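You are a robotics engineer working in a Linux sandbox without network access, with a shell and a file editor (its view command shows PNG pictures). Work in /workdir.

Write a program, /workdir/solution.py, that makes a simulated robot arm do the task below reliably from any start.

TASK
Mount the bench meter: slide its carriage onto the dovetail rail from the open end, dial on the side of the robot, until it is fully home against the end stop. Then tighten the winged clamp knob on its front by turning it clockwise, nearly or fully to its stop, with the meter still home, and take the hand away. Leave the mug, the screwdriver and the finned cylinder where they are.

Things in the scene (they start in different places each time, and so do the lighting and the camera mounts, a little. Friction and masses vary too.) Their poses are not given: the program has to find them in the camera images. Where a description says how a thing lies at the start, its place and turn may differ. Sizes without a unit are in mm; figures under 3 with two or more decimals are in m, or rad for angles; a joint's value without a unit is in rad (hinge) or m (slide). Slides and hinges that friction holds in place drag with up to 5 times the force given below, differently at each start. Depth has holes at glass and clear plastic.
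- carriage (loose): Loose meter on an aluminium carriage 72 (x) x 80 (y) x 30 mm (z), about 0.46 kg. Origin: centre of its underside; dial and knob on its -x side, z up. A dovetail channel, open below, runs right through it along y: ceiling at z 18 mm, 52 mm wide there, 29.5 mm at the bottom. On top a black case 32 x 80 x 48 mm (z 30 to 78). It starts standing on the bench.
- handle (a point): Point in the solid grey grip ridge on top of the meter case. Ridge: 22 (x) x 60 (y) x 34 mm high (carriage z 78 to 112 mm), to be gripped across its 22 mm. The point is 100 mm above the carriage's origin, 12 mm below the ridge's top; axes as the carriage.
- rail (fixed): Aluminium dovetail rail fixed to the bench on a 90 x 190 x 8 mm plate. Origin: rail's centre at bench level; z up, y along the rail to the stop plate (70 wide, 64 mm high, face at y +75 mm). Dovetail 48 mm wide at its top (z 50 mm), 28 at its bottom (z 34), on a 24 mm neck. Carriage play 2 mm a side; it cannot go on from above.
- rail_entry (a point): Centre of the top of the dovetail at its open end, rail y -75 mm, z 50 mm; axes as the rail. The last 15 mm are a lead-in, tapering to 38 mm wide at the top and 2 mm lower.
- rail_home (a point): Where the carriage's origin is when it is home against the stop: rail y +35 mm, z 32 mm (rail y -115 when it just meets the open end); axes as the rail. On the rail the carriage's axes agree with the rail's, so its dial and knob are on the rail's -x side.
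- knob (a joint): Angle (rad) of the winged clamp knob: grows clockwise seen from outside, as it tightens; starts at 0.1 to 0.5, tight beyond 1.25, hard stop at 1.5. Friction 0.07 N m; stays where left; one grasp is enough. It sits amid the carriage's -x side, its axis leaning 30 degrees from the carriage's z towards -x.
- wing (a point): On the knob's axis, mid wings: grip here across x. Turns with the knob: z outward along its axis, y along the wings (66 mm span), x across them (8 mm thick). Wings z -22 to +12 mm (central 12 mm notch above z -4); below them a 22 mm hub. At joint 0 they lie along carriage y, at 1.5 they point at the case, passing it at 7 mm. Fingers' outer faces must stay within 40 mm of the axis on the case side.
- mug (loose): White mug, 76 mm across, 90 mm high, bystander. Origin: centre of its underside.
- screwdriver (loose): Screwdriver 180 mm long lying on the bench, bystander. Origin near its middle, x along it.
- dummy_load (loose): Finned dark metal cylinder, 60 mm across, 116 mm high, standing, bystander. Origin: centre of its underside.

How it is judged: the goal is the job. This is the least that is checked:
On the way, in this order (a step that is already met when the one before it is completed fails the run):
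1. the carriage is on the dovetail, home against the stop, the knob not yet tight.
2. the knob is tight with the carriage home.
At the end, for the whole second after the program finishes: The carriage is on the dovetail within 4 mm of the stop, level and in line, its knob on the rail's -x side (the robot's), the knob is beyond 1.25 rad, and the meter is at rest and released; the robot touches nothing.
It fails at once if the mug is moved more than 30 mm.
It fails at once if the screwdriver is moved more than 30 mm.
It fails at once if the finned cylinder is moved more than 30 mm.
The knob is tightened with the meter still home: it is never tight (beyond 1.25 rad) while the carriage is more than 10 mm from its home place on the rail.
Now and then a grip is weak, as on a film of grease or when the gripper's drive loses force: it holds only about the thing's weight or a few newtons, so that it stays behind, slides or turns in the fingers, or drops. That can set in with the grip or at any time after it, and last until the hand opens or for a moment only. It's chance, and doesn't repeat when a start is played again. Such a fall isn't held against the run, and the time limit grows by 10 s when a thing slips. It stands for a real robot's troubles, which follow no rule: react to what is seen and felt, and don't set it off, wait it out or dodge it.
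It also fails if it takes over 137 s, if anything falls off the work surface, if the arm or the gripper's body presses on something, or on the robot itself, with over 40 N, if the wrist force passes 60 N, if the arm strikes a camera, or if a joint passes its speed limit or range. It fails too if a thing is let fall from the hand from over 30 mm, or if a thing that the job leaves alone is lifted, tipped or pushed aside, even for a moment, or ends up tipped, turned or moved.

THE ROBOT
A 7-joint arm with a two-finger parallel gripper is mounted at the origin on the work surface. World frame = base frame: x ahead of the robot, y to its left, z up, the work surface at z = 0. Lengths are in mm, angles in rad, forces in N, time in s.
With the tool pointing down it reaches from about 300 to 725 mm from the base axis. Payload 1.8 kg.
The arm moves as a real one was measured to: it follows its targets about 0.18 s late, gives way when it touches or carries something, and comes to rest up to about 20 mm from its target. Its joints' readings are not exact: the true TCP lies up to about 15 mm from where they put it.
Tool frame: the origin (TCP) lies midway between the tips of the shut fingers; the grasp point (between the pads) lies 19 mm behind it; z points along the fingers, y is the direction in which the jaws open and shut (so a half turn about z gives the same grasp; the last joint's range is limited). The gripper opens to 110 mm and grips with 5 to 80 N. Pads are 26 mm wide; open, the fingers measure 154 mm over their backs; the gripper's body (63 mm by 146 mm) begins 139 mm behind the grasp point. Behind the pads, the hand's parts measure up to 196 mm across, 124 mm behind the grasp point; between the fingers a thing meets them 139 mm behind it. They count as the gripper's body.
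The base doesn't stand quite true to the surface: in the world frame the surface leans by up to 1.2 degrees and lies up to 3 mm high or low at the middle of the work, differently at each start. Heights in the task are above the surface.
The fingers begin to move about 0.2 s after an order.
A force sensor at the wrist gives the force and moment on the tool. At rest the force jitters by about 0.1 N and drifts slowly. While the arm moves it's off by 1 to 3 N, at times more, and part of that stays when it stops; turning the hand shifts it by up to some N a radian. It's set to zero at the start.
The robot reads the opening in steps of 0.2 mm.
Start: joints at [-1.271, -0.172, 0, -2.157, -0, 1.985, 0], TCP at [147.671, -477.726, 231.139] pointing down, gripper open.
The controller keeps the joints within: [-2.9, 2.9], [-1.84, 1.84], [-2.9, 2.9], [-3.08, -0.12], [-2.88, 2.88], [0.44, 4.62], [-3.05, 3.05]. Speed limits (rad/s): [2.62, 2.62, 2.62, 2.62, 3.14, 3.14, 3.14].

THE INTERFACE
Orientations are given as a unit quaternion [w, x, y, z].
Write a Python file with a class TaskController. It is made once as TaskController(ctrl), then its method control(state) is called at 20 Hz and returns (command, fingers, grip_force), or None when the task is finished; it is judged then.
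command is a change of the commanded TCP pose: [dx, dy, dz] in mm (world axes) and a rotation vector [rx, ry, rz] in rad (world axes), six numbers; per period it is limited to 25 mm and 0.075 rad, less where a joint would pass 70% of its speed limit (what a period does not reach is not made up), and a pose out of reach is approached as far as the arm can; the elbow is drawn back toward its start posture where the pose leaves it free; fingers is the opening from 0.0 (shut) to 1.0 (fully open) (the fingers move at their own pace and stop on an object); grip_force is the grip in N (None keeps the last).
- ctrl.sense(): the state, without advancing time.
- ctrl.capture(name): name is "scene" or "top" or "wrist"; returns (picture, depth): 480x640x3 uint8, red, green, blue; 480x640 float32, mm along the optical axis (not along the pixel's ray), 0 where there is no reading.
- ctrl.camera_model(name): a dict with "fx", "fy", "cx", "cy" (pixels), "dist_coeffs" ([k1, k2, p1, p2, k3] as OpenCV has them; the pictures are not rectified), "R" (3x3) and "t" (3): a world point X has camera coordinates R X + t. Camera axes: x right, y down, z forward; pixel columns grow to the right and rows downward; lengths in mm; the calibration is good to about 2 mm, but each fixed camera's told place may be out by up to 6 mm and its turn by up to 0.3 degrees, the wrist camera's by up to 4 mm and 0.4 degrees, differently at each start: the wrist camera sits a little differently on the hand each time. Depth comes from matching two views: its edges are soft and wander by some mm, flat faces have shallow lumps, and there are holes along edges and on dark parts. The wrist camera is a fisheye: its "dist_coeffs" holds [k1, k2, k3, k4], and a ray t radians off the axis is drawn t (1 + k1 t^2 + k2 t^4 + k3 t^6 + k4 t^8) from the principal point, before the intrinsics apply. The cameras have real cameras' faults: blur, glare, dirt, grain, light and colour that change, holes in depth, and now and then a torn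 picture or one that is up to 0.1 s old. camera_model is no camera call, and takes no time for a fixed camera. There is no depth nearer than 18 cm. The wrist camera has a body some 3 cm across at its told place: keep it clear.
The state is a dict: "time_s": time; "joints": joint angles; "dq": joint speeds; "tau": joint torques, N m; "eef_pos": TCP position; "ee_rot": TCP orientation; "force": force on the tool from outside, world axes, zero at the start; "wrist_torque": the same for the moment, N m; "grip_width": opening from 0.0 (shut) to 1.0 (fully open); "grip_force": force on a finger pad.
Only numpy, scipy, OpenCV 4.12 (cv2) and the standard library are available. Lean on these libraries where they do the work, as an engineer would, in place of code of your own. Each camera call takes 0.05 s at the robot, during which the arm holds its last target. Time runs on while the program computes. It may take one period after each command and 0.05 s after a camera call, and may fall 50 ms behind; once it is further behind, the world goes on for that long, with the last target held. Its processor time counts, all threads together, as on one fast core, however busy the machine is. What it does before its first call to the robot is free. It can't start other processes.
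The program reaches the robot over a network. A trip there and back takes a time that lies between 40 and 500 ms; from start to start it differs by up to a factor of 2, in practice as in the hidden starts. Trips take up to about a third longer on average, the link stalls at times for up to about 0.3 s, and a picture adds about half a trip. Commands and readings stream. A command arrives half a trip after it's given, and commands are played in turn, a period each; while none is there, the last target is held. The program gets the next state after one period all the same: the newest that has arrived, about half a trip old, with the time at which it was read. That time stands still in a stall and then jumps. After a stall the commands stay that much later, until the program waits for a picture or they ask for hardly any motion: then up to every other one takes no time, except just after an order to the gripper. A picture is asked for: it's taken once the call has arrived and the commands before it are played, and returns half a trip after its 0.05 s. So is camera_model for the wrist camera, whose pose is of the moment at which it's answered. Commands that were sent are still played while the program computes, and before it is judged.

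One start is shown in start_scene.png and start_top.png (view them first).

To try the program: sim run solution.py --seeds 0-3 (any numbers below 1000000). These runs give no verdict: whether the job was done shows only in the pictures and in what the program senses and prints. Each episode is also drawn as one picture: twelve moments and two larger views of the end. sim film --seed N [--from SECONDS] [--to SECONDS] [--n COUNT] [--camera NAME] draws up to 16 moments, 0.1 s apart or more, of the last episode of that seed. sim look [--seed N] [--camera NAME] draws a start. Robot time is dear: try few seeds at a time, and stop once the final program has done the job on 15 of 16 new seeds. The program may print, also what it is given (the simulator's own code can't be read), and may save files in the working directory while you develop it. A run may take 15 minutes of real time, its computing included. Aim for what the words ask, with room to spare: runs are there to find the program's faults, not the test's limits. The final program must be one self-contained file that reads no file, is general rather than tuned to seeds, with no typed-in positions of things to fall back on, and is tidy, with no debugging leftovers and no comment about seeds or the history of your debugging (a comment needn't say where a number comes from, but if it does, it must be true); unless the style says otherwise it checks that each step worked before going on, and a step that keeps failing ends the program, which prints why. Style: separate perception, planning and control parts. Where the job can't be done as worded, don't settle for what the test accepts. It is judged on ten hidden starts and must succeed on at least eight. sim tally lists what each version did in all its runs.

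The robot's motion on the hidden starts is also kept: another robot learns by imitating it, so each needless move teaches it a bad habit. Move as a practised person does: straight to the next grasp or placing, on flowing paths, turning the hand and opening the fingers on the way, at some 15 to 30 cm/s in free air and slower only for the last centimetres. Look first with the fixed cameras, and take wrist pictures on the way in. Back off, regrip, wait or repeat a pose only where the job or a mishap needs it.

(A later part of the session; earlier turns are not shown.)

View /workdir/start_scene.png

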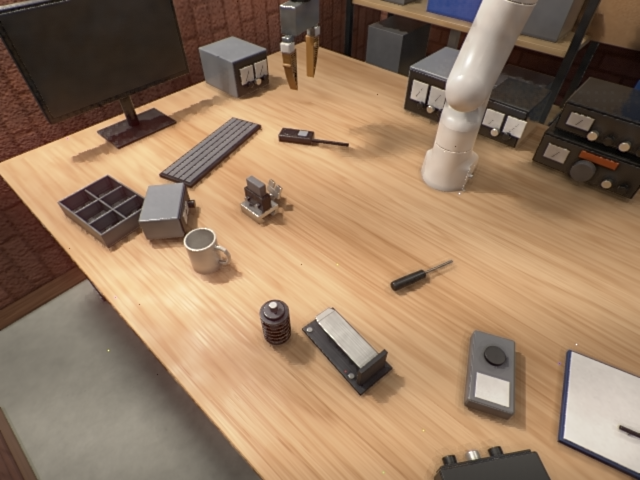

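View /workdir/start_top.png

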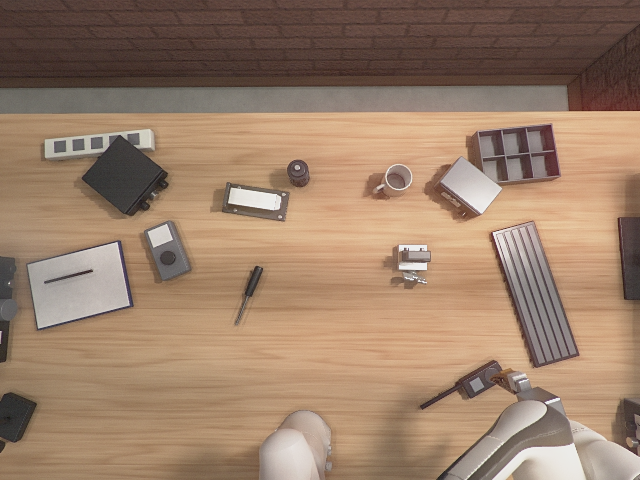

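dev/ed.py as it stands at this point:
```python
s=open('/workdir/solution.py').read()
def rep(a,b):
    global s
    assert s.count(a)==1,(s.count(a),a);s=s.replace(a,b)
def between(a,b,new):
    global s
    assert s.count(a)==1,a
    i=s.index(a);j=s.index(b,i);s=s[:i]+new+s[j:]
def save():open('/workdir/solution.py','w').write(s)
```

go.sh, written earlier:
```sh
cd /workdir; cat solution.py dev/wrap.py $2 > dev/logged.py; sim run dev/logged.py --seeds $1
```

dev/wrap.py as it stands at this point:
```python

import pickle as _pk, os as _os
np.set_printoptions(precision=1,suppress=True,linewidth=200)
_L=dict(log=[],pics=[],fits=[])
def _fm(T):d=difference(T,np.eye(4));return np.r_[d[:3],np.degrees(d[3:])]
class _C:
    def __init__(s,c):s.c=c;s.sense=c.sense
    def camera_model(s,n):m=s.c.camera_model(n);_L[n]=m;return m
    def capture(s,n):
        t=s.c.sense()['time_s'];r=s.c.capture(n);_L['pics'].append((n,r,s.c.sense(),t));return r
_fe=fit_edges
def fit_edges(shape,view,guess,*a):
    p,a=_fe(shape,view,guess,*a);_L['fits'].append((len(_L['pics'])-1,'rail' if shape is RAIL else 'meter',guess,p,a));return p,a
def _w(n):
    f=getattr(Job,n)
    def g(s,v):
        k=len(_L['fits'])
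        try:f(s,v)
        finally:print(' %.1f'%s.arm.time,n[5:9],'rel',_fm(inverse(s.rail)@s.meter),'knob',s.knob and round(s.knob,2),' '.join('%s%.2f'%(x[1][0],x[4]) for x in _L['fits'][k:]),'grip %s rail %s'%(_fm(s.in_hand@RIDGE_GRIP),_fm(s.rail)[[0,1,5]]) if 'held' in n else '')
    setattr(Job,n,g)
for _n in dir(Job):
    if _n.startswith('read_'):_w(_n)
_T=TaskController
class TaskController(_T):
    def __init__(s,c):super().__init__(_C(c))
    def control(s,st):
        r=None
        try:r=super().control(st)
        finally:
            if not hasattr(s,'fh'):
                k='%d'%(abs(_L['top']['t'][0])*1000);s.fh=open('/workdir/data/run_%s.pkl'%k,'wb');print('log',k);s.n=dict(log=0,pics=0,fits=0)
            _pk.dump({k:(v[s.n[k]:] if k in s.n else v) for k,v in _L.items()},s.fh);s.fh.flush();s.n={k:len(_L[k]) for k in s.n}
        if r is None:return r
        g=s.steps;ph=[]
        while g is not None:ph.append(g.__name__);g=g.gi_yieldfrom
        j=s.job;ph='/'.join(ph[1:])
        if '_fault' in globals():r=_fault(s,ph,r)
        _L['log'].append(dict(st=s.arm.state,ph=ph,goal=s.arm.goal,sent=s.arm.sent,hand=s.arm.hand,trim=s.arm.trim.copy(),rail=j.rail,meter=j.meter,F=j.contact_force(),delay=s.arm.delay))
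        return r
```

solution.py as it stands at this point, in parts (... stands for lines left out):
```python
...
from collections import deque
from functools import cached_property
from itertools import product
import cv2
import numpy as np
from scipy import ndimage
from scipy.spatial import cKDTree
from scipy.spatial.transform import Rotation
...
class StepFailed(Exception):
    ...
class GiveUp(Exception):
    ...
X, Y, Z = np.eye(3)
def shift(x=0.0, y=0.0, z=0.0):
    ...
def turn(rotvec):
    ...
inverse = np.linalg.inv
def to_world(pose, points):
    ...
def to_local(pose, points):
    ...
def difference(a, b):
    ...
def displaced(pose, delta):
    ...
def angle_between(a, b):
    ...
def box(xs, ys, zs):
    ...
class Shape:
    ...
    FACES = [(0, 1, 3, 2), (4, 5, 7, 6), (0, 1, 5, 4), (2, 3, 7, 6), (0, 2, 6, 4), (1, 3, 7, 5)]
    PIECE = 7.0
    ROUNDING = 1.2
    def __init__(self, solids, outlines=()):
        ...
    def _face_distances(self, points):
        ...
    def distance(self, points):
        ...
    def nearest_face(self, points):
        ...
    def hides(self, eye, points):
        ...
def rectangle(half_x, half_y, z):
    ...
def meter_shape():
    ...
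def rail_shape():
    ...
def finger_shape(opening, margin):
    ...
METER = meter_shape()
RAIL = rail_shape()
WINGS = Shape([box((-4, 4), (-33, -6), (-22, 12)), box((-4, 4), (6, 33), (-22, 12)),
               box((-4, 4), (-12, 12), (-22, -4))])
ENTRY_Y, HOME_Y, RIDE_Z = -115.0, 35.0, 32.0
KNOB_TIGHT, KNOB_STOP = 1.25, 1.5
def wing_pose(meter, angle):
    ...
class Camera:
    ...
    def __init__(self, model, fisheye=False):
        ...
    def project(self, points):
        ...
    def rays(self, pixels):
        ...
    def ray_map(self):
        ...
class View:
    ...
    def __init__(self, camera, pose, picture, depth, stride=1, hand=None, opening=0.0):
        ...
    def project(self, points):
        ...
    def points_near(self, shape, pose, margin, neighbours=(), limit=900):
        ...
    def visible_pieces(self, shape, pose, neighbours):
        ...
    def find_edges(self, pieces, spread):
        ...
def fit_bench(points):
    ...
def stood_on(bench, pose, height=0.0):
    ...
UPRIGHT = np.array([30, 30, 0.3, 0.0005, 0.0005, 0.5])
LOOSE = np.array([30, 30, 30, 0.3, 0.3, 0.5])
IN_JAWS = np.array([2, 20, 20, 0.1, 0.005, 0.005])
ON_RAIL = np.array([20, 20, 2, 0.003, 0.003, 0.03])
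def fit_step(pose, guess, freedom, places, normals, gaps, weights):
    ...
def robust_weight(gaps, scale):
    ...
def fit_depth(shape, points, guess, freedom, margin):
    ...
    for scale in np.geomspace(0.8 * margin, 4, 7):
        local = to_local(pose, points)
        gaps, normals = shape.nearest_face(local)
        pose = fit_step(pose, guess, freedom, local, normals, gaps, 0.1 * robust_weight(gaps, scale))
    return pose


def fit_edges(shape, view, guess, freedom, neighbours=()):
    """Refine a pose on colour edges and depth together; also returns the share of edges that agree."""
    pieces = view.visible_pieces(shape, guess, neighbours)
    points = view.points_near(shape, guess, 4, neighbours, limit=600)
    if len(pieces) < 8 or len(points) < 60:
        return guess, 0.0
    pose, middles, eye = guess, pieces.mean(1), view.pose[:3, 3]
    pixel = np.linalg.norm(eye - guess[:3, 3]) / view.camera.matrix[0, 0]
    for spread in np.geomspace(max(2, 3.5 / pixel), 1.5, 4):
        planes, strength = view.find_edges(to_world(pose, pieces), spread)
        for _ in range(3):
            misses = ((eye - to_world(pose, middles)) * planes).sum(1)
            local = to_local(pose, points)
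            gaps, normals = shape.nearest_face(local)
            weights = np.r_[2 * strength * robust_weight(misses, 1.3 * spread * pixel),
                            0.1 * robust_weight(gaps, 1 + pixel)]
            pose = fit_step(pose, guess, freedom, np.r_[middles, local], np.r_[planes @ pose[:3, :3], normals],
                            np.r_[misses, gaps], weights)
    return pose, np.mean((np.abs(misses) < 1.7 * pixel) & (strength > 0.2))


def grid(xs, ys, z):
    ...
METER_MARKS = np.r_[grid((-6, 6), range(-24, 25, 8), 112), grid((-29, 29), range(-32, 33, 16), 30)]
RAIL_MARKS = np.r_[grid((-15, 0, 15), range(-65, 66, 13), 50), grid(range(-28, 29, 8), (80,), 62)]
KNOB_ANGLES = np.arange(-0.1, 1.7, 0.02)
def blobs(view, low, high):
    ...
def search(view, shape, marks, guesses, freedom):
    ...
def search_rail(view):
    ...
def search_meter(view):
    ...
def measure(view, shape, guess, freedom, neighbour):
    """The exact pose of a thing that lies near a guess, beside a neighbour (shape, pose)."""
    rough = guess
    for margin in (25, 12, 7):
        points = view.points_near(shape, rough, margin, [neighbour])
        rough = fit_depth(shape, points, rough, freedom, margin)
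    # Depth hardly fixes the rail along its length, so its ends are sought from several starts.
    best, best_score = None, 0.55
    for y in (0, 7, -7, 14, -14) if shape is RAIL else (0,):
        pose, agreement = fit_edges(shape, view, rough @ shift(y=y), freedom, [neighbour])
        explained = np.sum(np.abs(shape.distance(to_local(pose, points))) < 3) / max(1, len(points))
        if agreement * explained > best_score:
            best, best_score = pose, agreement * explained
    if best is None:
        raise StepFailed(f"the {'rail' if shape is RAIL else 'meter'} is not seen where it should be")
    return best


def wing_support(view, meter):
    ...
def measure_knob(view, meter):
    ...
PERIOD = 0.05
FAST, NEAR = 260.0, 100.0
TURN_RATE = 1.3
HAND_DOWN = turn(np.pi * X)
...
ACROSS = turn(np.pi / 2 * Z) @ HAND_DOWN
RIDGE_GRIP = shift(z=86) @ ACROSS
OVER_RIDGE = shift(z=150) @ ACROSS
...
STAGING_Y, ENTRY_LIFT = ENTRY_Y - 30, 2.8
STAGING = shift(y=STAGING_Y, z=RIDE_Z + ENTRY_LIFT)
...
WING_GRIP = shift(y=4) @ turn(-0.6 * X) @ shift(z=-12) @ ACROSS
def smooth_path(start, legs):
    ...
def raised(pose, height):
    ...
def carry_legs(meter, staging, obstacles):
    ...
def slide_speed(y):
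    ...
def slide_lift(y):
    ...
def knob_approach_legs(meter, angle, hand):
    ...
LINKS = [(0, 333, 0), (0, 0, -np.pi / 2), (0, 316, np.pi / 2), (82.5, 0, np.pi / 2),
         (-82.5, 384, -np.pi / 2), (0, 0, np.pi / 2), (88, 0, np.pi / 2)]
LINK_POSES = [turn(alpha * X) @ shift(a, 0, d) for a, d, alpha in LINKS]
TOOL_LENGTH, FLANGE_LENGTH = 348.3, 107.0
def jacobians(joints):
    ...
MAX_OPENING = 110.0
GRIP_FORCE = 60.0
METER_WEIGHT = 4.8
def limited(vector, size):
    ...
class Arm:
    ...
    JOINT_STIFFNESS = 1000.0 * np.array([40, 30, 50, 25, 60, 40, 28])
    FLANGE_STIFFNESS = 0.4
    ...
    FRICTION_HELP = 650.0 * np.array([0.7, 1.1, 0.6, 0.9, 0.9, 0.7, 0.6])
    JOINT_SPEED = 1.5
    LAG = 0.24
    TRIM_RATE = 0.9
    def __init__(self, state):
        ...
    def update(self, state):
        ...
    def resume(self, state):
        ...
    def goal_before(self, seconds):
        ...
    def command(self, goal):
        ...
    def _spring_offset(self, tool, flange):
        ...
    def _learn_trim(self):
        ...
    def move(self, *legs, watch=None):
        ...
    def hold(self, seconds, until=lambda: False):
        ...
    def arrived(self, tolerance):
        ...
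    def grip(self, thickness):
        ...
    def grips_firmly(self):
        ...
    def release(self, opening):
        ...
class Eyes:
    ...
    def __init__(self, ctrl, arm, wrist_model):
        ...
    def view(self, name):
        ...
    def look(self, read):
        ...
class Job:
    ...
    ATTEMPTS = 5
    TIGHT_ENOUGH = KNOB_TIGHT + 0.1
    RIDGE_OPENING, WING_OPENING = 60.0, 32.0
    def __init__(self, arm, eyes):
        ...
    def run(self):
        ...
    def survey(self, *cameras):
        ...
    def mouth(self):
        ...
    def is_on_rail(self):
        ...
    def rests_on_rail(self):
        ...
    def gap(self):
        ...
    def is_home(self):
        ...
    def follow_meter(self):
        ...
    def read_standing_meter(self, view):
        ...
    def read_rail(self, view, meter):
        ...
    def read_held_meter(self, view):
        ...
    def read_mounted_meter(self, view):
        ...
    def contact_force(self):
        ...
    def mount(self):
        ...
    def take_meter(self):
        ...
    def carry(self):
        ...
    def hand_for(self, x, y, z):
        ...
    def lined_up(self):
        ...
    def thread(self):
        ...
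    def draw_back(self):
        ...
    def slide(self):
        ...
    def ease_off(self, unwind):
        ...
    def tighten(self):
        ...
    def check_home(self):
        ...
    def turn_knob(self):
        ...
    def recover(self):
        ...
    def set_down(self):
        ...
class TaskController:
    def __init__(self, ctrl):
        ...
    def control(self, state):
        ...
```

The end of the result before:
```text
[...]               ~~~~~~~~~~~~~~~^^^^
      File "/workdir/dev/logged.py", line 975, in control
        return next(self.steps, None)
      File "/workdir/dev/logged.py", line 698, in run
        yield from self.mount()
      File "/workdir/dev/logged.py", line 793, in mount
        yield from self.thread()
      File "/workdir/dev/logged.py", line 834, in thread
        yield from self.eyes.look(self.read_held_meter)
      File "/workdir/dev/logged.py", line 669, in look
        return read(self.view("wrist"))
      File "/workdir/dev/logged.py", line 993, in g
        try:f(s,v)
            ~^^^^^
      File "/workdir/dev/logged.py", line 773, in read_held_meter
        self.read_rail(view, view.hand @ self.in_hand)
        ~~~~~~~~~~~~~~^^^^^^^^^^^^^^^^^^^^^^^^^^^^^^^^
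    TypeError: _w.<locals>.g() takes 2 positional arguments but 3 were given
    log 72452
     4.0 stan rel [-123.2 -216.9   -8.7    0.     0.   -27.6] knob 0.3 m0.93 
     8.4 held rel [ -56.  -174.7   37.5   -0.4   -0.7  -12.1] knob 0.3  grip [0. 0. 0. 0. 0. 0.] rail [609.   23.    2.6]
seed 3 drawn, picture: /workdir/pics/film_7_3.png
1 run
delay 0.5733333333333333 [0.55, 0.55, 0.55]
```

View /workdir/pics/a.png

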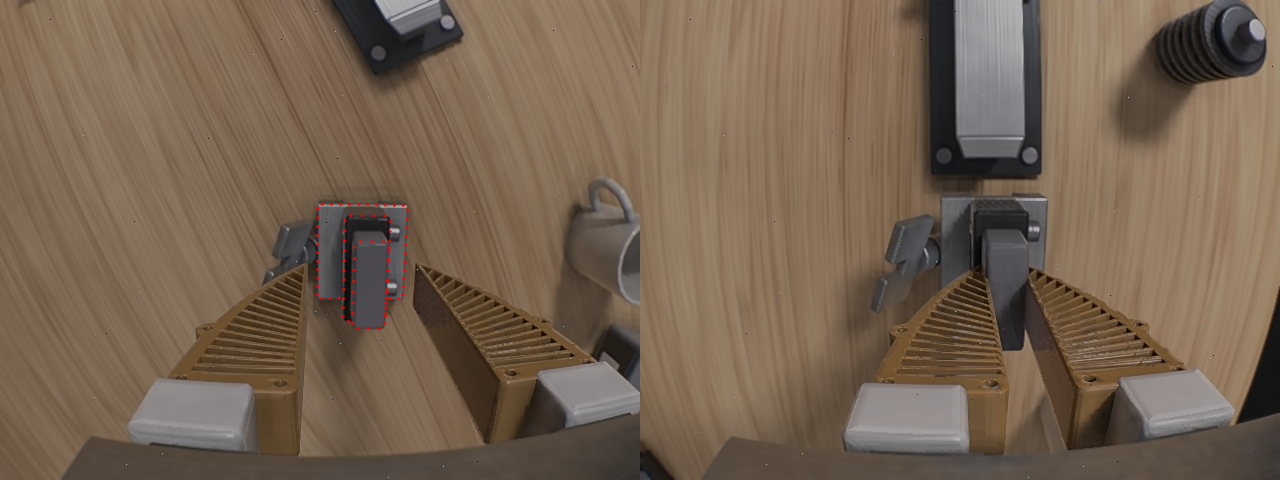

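```bash
cd /workdir; sed -i "s/if _n.startswith('read_')/if _n.startswith('read_') and 'meter' in _n/" dev/wrap.py; python3 - <<'E'
import sys;sys.path.insert(0,'dev')
from ed import *
rep("guess, freedom, neighbours=()):","guess, freedom, neighbours=(), start_y=0.0):")
rep("pose, middles, eye = guess, pieces","pose, middles, eye = guess @ shift(y=start_y), pieces")
rep("rough @ shift(y=y), freedom, [neighbour])","rough, freedom, [neighbour], y)")
save()
E
export OPENBLAS_NUM_THREADS=1; python3 dev/t2.py | tail -7
bash dev/go.sh 3;python3 dev/show.py 72452 8 50 4
```

View /workdir/pics/a.png

```text
stand [ 496.71 -198.82    2.11   -0.79   -1.57  -24.94] 29 [0.09 0.25 0.05 0.26 0.11 0.21]
rail [610.85  20.87   3.7   -1.35  -1.65   3.29] 30 [0.02 0.53 0.05 0.01 0.   0.01]
held [624.85 -95.59  33.74   0.12  -1.39   6.07] 30 [0.14 0.16 0.04 0.16 0.12 0.43]
[   8.09 -117.76   26.96    1.52    0.19    2.76]
rail [611.32  22.8    2.25  -1.28  -1.74   3.04] 30 [0.01 0.37 0.07 0.01 0.   0.04]
held [625.06 -95.06  34.04   0.02  -1.23   6.2 ] 30 [0.2  0.05 0.08 0.04 0.29 0.37]
[   8.37 -119.12   28.81    1.35    0.44    3.15]
seed 3: ran (30.23 s, 1.18 s of it while the program computed)
  peaks (forces smoothed over 0.04 s; joint_speed as a share of its limit): {'wrist_N': 8.98, 'joint_speed': 0.41}
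  printed:
    log 72452
     4.0 stan rel [-123.2 -216.9   -8.7    0.     0.   -27.6] knob 0.3 m0.93 
     8.4 held rel [   1.2 -140.9   38.    -0.8   -0.1   -0.9] knob 0.3 r0.99 r0.92 r0.93 r0.92 r0.88 m0.98 grip [ 2.4  0.8 -2.7 -0.1 -0.8  0.3] rail [610.8  19.4   2.9]
     17.0 moun rel [ 3.1 40.6 37.1 -0.4 -0.1  0.1] knob 0.3 m0.72 
     17.5 moun rel [ 3.1 40.6 37.1 -0.4 -0.1  0.1] knob 0.4 m0.91 r0.53 r0.56 r0.47 r0.74 r0.42 
     18.2 moun rel [ 3.1 40.6 37.1 -0.4 -0.1  0.1] knob 0.42 m0.91 r0.67 r0.63 r0.65 r0.66 r0.62 
    At 18.2 s the rail is not seen where it should be.
     19.6 moun rel [ 3.1 40.6 37.1 -0.4 -0.1  0.1] knob 0.4 m0.86 r0.45 r0.48 r0.50 r0.77 r0.55 
     20.3 moun rel [ 3.1 40.6 37.1 -0.4 -0.1  0.1] knob 0.4 m0.89 r0.48 r0.69 r0.46 r0.72 r0.48 
     20.9 moun rel [ 3.1 40.6 37.1 -0.4 -0.1  0.1] knob 0.4 m0.86 r0.46 r0.75 r0.46 r0.73 r0.48 
    At 20.9 s the rail is not seen where it should be.
     22.3 moun rel [ 3.1 40.6 37.1 -0.4 -0.1  0.1] knob 0.4 m0.84 r0.42 r0.62 r0.42 r0.61 r0.47 
     22.9 moun rel [ 3.1 40.6 37.1 -0.4 -0.1  0.1] knob 0.4 m0.90 r0.47 r0.73 r0.56 r0.68 r0.53 
     23.5 moun rel [ 3.1 40.6 37.1 -0.4 -0.1  0.1] knob 0.4 m0.91 r0.48 r0.80 r0.57 r0.78 r0.55 
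    At 23.5 s the rail is not seen where it should be.
     24.9 moun rel [ 3.1 40.6 37.1 -0.4 -0.1  0.1] knob 0.42 m0.90 r0.48 r0.74 r0.56 r0.71 r0.52 
     25.5 moun rel [ 3.1 40.6 37.1 -0.4 -0.1  0.1] knob 0.42 m0.89 r0.45 r0.55 r0.40 r0.60 r0.40 
     26.1 moun rel [ 3.1 40.6 37.1 -0.4 -0.1  0.1] knob 0.4 m0.89 r0.49 r0.68 r0.43 r0.69 r0.51 
    At 26.1 s the rail is not seen where it should be.
     27.5 moun rel [ 3.1 40.6 37.1 -0.4 -0.1  0.1] knob 0.4 m0.87 r0.53 r0.60 r0.53 r0.64 r0.52 
     28.1 moun rel [ 3.1 40.6 37.1 -0.4 -0.1  0.1] knob 0.4 m0.90 r0.54 r0.72 r0.51 r0.72 r0.52 
     28.7 moun rel [ 3.1 40.6 37.1 -0.4 -0.1  0.1] knob 0.4 m0.86 r0.43 r0.72 r0.43 r0.72 r0.49 
    At 28.7 s the rail is not seen where it should be.
    Stopped: 5 attempts failed.
seed 3 drawn, picture: /workdir/pics/film_8_3.png
1 run
delay 0.5733333333333333 [0.55, 0.55, 0.55, 0.55, 0.55, 0.56, 0.55, 0.55, 0.55, 0.55, 0.55, 0.55, 0.55, 0.55, 0.55, 0.55, 0.56, 0.55]
8.63 mount/thread/slide e   1.2  -2.9   1.1  -0.6  -0.2  -0.8 |m   1.1 -141.1  37.9  -0.8  -0.1  -0.9 |F   0.0   0.3  -0.0 |-0.01 19.7 60
8.83 mount/thread/slide e   1.3  -7.6   2.6  -0.8  -0.2  -0.9 |m   1.1 -140.9  38.0  -0.8  -0.1  -0.9 |F  -0.0   0.5   0.1 |-0.01 19.7 60
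9.03 mount/thread/slide e   1.3 -13.3   2.9  -0.8  -0.1  -0.8 |m   0.9 -141.5  37.9  -0.9  -0.1  -0.8 |F   0.2   0.5   0.0 |-0.00 19.7 60
9.23 mount/thread/slide e   1.1 -18.2   1.6  -0.8  -0.0  -0.5 |m   0.3 -141.1  36.5  -0.8   0.0  -0.5 |F   0.2   0.1  -0.0 |0.00 19.7 60
9.43 mount/thread/slide e   1.6 -17.2   0.7  -0.7   0.1  -0.1 |m   0.8 -134.7  35.7  -0.7   0.1  -0.1 |F  -0.2  -0.0   0.1 |0.00 19.7 60
9.63 mount/thread/slide e   2.3 -15.4  -0.1  -0.6   0.2   0.4 |m   1.4 -127.6  35.1  -0.6   0.2   0.4 |F  -0.0   0.2   0.6 |-0.01 19.7 60
9.83 mount/thread/slide e   2.0 -15.2  -1.4  -0.5   0.3   0.7 |m   0.8 -122.0  33.8  -0.5   0.3   0.8 |F   0.0   0.2   0.3 |0.00 19.7 60
10.03 mount/thread/slide e   2.2 -15.8  -1.5  -0.3   0.4   0.9 |m   1.0 -116.9  33.2  -0.3   0.4   0.9 |F   0.0   0.2   0.2 |0.00 19.7 60
10.23 mount/thread/slide e   2.7 -18.5  -1.1  -0.2   0.4   0.6 |m   1.4 -112.2  32.8  -0.1   0.4   0.6 |F   0.0   0.1   0.1 |-0.00 19.7 60
10.43 mount/thread/slide e   3.1 -23.9  -0.9  -0.1   0.3   0.4 |m   1.7 -106.8  32.9  -0.1   0.3   0.4 |F  -0.1   0.1   0.1 |0.01 19.7 60
10.63 mount/thread/slide e   3.4 -33.7  -1.1  -0.1   0.3   0.2 |m   1.7 -101.0  32.8  -0.1   0.3   0.2 |F  -0.0   0.3   0.0 |0.01 19.7 60
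10.83 mount/thread/slide e   3.9 -43.3  -1.4  -0.1   0.2   0.1 |m   1.9 -93.6  32.7  -0.1   0.2   0.2 |F  -0.0   0.2   0.1 |0.00 19.7 60
11.03 mount/thread/slide e   4.1 -48.7  -1.3  -0.1   0.2   0.2 |m   1.9 -82.0  33.1  -0.1   0.2   0.2 |F   0.1  -0.2   0.3 |-0.00 19.7 60
11.23 mount/thread/slide e   4.2 -49.3  -1.2  -0.1   0.2   0.2 |m   2.1 -65.5  33.7  -0.1   0.2   0.2 |F   0.2   0.5   0.2 |-0.00 19.7 60
11.43 mount/thread/slide e   4.1 -48.5  -1.0  -0.1   0.2   0.2 |m   2.2 -47.8  34.3  -0.1   0.2   0.3 |F   0.0   0.4   0.5 |-0.01 19.7 60
11.63 mount/thread/slide e   3.9 -47.2  -0.9  -0.1   0.2   0.2 |m   2.2 -31.0  34.9  -0.1   0.2   0.2 |F  -0.2   0.4   0.5 |-0.02 19.7 60
11.83 mount/thread/slide e   3.5 -39.9  -0.7  -0.0   0.2   0.2 |m   2.2 -14.4  35.5  -0.0   0.2   0.2 |F   0.1   0.3   0.1 |0.01 19.7 60
12.03 mount/thread/slide e   3.2 -28.3  -0.7   0.0   0.1   0.2 |m   2.6   2.7  36.0   0.0   0.1   0.2 |F   0.8   0.4   0.3 |0.00 19.7 60
12.23 mount/thread/slide e   2.9 -17.6  -0.6   0.1   0.1   0.2 |m   2.9  17.9  36.4   0.1   0.1   0.2 |F   0.3   0.4   0.7 |0.01 19.7 60
12.43 mount/thread/slide e   2.7 -13.3  -0.6   0.1   0.0   0.2 |m   3.1  26.7  36.7   0.1   0.0   0.2 |F   0.4   0.6   0.3 |0.02 19.7 60
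12.63 mount/thread/slide e   2.7 -13.1  -0.6   0.1  -0.0   0.2 |m   3.1  31.2  36.8   0.1  -0.0   0.2 |F   0.6   0.3  -0.1 |0.03 19.7 60
12.83 mount/thread/slide e   2.7 -13.3  -0.5   0.1  -0.0   0.2 |m   3.1  35.5  37.0   0.1  -0.0   0.2 |F   1.0   0.1  -0.5 |0.04 19.7 60
13.03 mount/thread/slide e   2.5 -13.0  -0.5   0.1  -0.1   0.2 |m   3.1  40.1  37.1   0.1  -0.1   0.2 |F   1.7   0.1  -0.6 |0.08 19.7 60
13.23 mount/thread/slide e   2.6 -16.8  -0.6   0.0  -0.1   0.1 |m   3.1  40.6  37.1   0.0  -0.1   0.1 |F   0.3  -1.9   0.3 |0.07 19.7 60
13.43 mount/thread/slide e   2.7 -20.8  -0.7  -0.2  -0.1   0.1 |m   3.1  40.7  37.0  -0.2  -0.1   0.1 |F   0.2  -3.2   0.6 |0.03 19.7 60
13.63 mount/release/hold e   0.1  -1.9   0.1  -0.1  -0.0  -0.0 |m   3.1  40.6  37.1  -0.4  -0.1   0.1 |F   0.2  -4.4   1.0 |-0.02 19.7 60
13.83 mount/release/hold e   0.1  -1.5   0.2  -0.3  -0.1  -0.0 |m   3.1  40.6  37.1  -0.4  -0.1   0.1 |F   0.6  -6.0   1.2 |-0.09 19.7 60
14.03 mount/release/hold e   0.2  -1.7   0.4  -0.4  -0.1  -0.2 |m   3.1  40.6  37.1  -0.4  -0.1   0.1 |F   0.9  -6.0   1.1 |-0.06 19.7 60
14.23 tighten/move       e   0.1  -3.0  -0.8  -0.4  -0.0  -0.3 |m   3.1  40.6  37.1  -0.4  -0.1   0.1 |F   0.0   0.1   3.8 |-0.01 34.1 0
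14.43 tighten/move       e   0.2  -3.0 -15.8   0.0   0.0  -0.4 |m   3.1  40.6  37.1  -0.4  -0.1   0.1 |F   0.3   0.3   6.0 |0.00 36.1 0
14.63 tighten/move       e   1.9  -3.4 -42.1   0.9   0.5   0.2 |m   3.1  40.6  37.1  -0.4  -0.1   0.1 |F   0.1   0.2   5.8 |-0.01 36.1 0
14.83 tighten/move       e  12.4  -6.5 -50.0   4.1   3.5   3.4 |m   3.1  40.6  37.1  -0.4  -0.1   0.1 |F  -0.0   0.2   5.7 |0.01 32.4 0
15.03 tighten/move       e  25.8  -9.4 -35.5   8.5   8.1   7.9 |m   3.1  40.6  37.1  -0.4  -0.1   0.1 |F  -0.2  -0.0   4.8 |0.00 32.1 0
15.23 tighten/move       e  40.2 -10.7  -4.4  12.3  11.5  11.5 |m   3.1  40.6  37.1  -0.4  -0.1   0.1 |F   0.1  -0.1   6.3 |0.00 32.1 0
15.43 tighten/move       e  44.4 -13.3  19.8  12.7  12.9  12.0 |m   3.1  40.6  37.1  -0.4  -0.1   0.1 |F   1.0  -0.2   6.9 |-0.02 32.1 0
15.63 tighten/move       e  38.5 -10.5  30.1  12.2  13.1  11.8 |m   3.1  40.6  37.1  -0.4  -0.1   0.1 |F   0.9   0.2   6.3 |-0.02 32.1 0
15.83 tighten/move       e  29.9  -7.9  36.4  11.5  12.6  11.1 |m   3.1  40.6  37.1  -0.4  -0.1   0.1 |F   0.4   0.4   5.7 |-0.05 32.1 0
16.03 tighten/move       e  19.2  -5.4  29.5   8.3   9.1   8.0 |m   3.1  40.6  37.1  -0.4  -0.1   0.1 |F  -0.0  -0.3   5.8 |-0.03 32.1 0
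16.23 tighten/look/hold  e   7.5  -1.0  16.7   4.7   4.2   4.4 |m   3.1  40.6  37.1  -0.4  -0.1   0.1 |F   0.3   0.0   5.7 |-0.04 32.1 0
18.16 tighten/move       e  -5.6   0.1  -1.6   0.6   0.6   0.3 |m   3.1  40.6  37.1  -0.4  -0.1   0.1 |F   0.2   0.3   5.9 |-0.04 32.1 0
18.44 tighten/move       e  -6.9   0.5  -2.4  -1.1   0.6   3.1 |m   3.1  40.6  37.1  -0.4  -0.1   0.1 |F   0.2   0.5   5.9 |-0.04 32.1 0
18.64 tighten/move       e  -8.3   1.0  -3.2  -2.9   0.6   6.0 |m   3.1  40.6  37.1  -0.4  -0.1   0.1 |F   0.2   0.3   5.9 |-0.04 32.1 0
18.84 tighten/look/hold  e  -7.0   0.3  -2.4  -2.9   0.4   5.7 |m   3.1  40.6  37.1  -0.4  -0.1   0.1 |F  -0.1   0.6   5.7 |-0.03 32.1 0
19.04 tighten/look/hold  e  -3.5  -2.7  -0.6  -1.2  -0.1   2.5 |m   3.1  40.6  37.1  -0.4  -0.1   0.1 |F   0.1   0.6   5.8 |-0.04 32.1 0
21.11 tighten/move       e   0.4  -2.1   0.3   0.1  -0.3  -0.0 |m   3.1  40.6  37.1  -0.4  -0.1   0.1 |F   0.3   0.4   5.9 |-0.03 32.1 0
21.31 tighten/move       e   0.7  -2.2   0.4   0.5  -0.3  -0.6 |m   3.1  40.6  37.1  -0.4  -0.1   0.1 |F   0.4   0.4   5.9 |-0.03 32.1 0
21.51 tighten/look/hold  e   0.6  -2.0   0.4   0.5  -0.3  -0.6 |m   3.1  40.6  37.1  -0.4  -0.1   0.1 |F   0.4   0.4   6.0 |-0.03 32.1 0
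23.49 tighten/move       e  -1.5   0.7  -1.2   0.1  -0.0  -0.2 |m   3.1  40.6  37.1  -0.4  -0.1   0.1 |F   0.3   0.4   6.0 |-0.03 32.1 0
23.76 tighten/move       e  -1.5   0.7  -1.2   0.1  -0.0  -0.2 |m   3.1  40.6  37.1  -0.4  -0.1   0.1 |F   0.4   0.3   5.9 |-0.03 32.1 0
23.96 tighten/move       e  -1.5   0.7  -1.2   0.1  -0.0  -0.2 |m   3.1  40.6  37.1  -0.4  -0.1   0.1 |F   0.4   0.4   5.9 |-0.03 32.1 0
24.16 tighten/look/hold  e  -1.4   0.6  -1.2   0.1  -0.0  -0.2 |m   3.1  40.6  37.1  -0.4  -0.1   0.1 |F   0.4   0.4   5.9 |-0.03 32.1 0
26.21 tighten/move       e  -1.2  -0.1  -0.9   0.0  -0.1  -0.2 |m   3.1  40.6  37.1  -0.4  -0.1   0.1 |F   0.3   0.5   5.9 |-0.04 32.1 0
26.41 tighten/move       e  -1.2  -0.1  -0.9   0.0  -0.1  -0.2 |m   3.1  40.6  37.1  -0.4  -0.1   0.1 |F   0.3   0.5   5.9 |-0.03 32.1 0
26.61 tighten/look/hold  e  -1.2  -0.1  -0.9   0.0  -0.1  -0.2 |m   3.1  40.6  37.1  -0.4  -0.1   0.1 |F   0.3   0.5   5.9 |-0.03 32.1 0
26.81 tighten/look/hold  e  -1.2  -0.2  -0.9  -0.0  -0.1  -0.2 |m   3.1  40.6  37.1  -0.4  -0.1   0.1 |F   0.4   0.5   5.9 |-0.04 32.1 0
```

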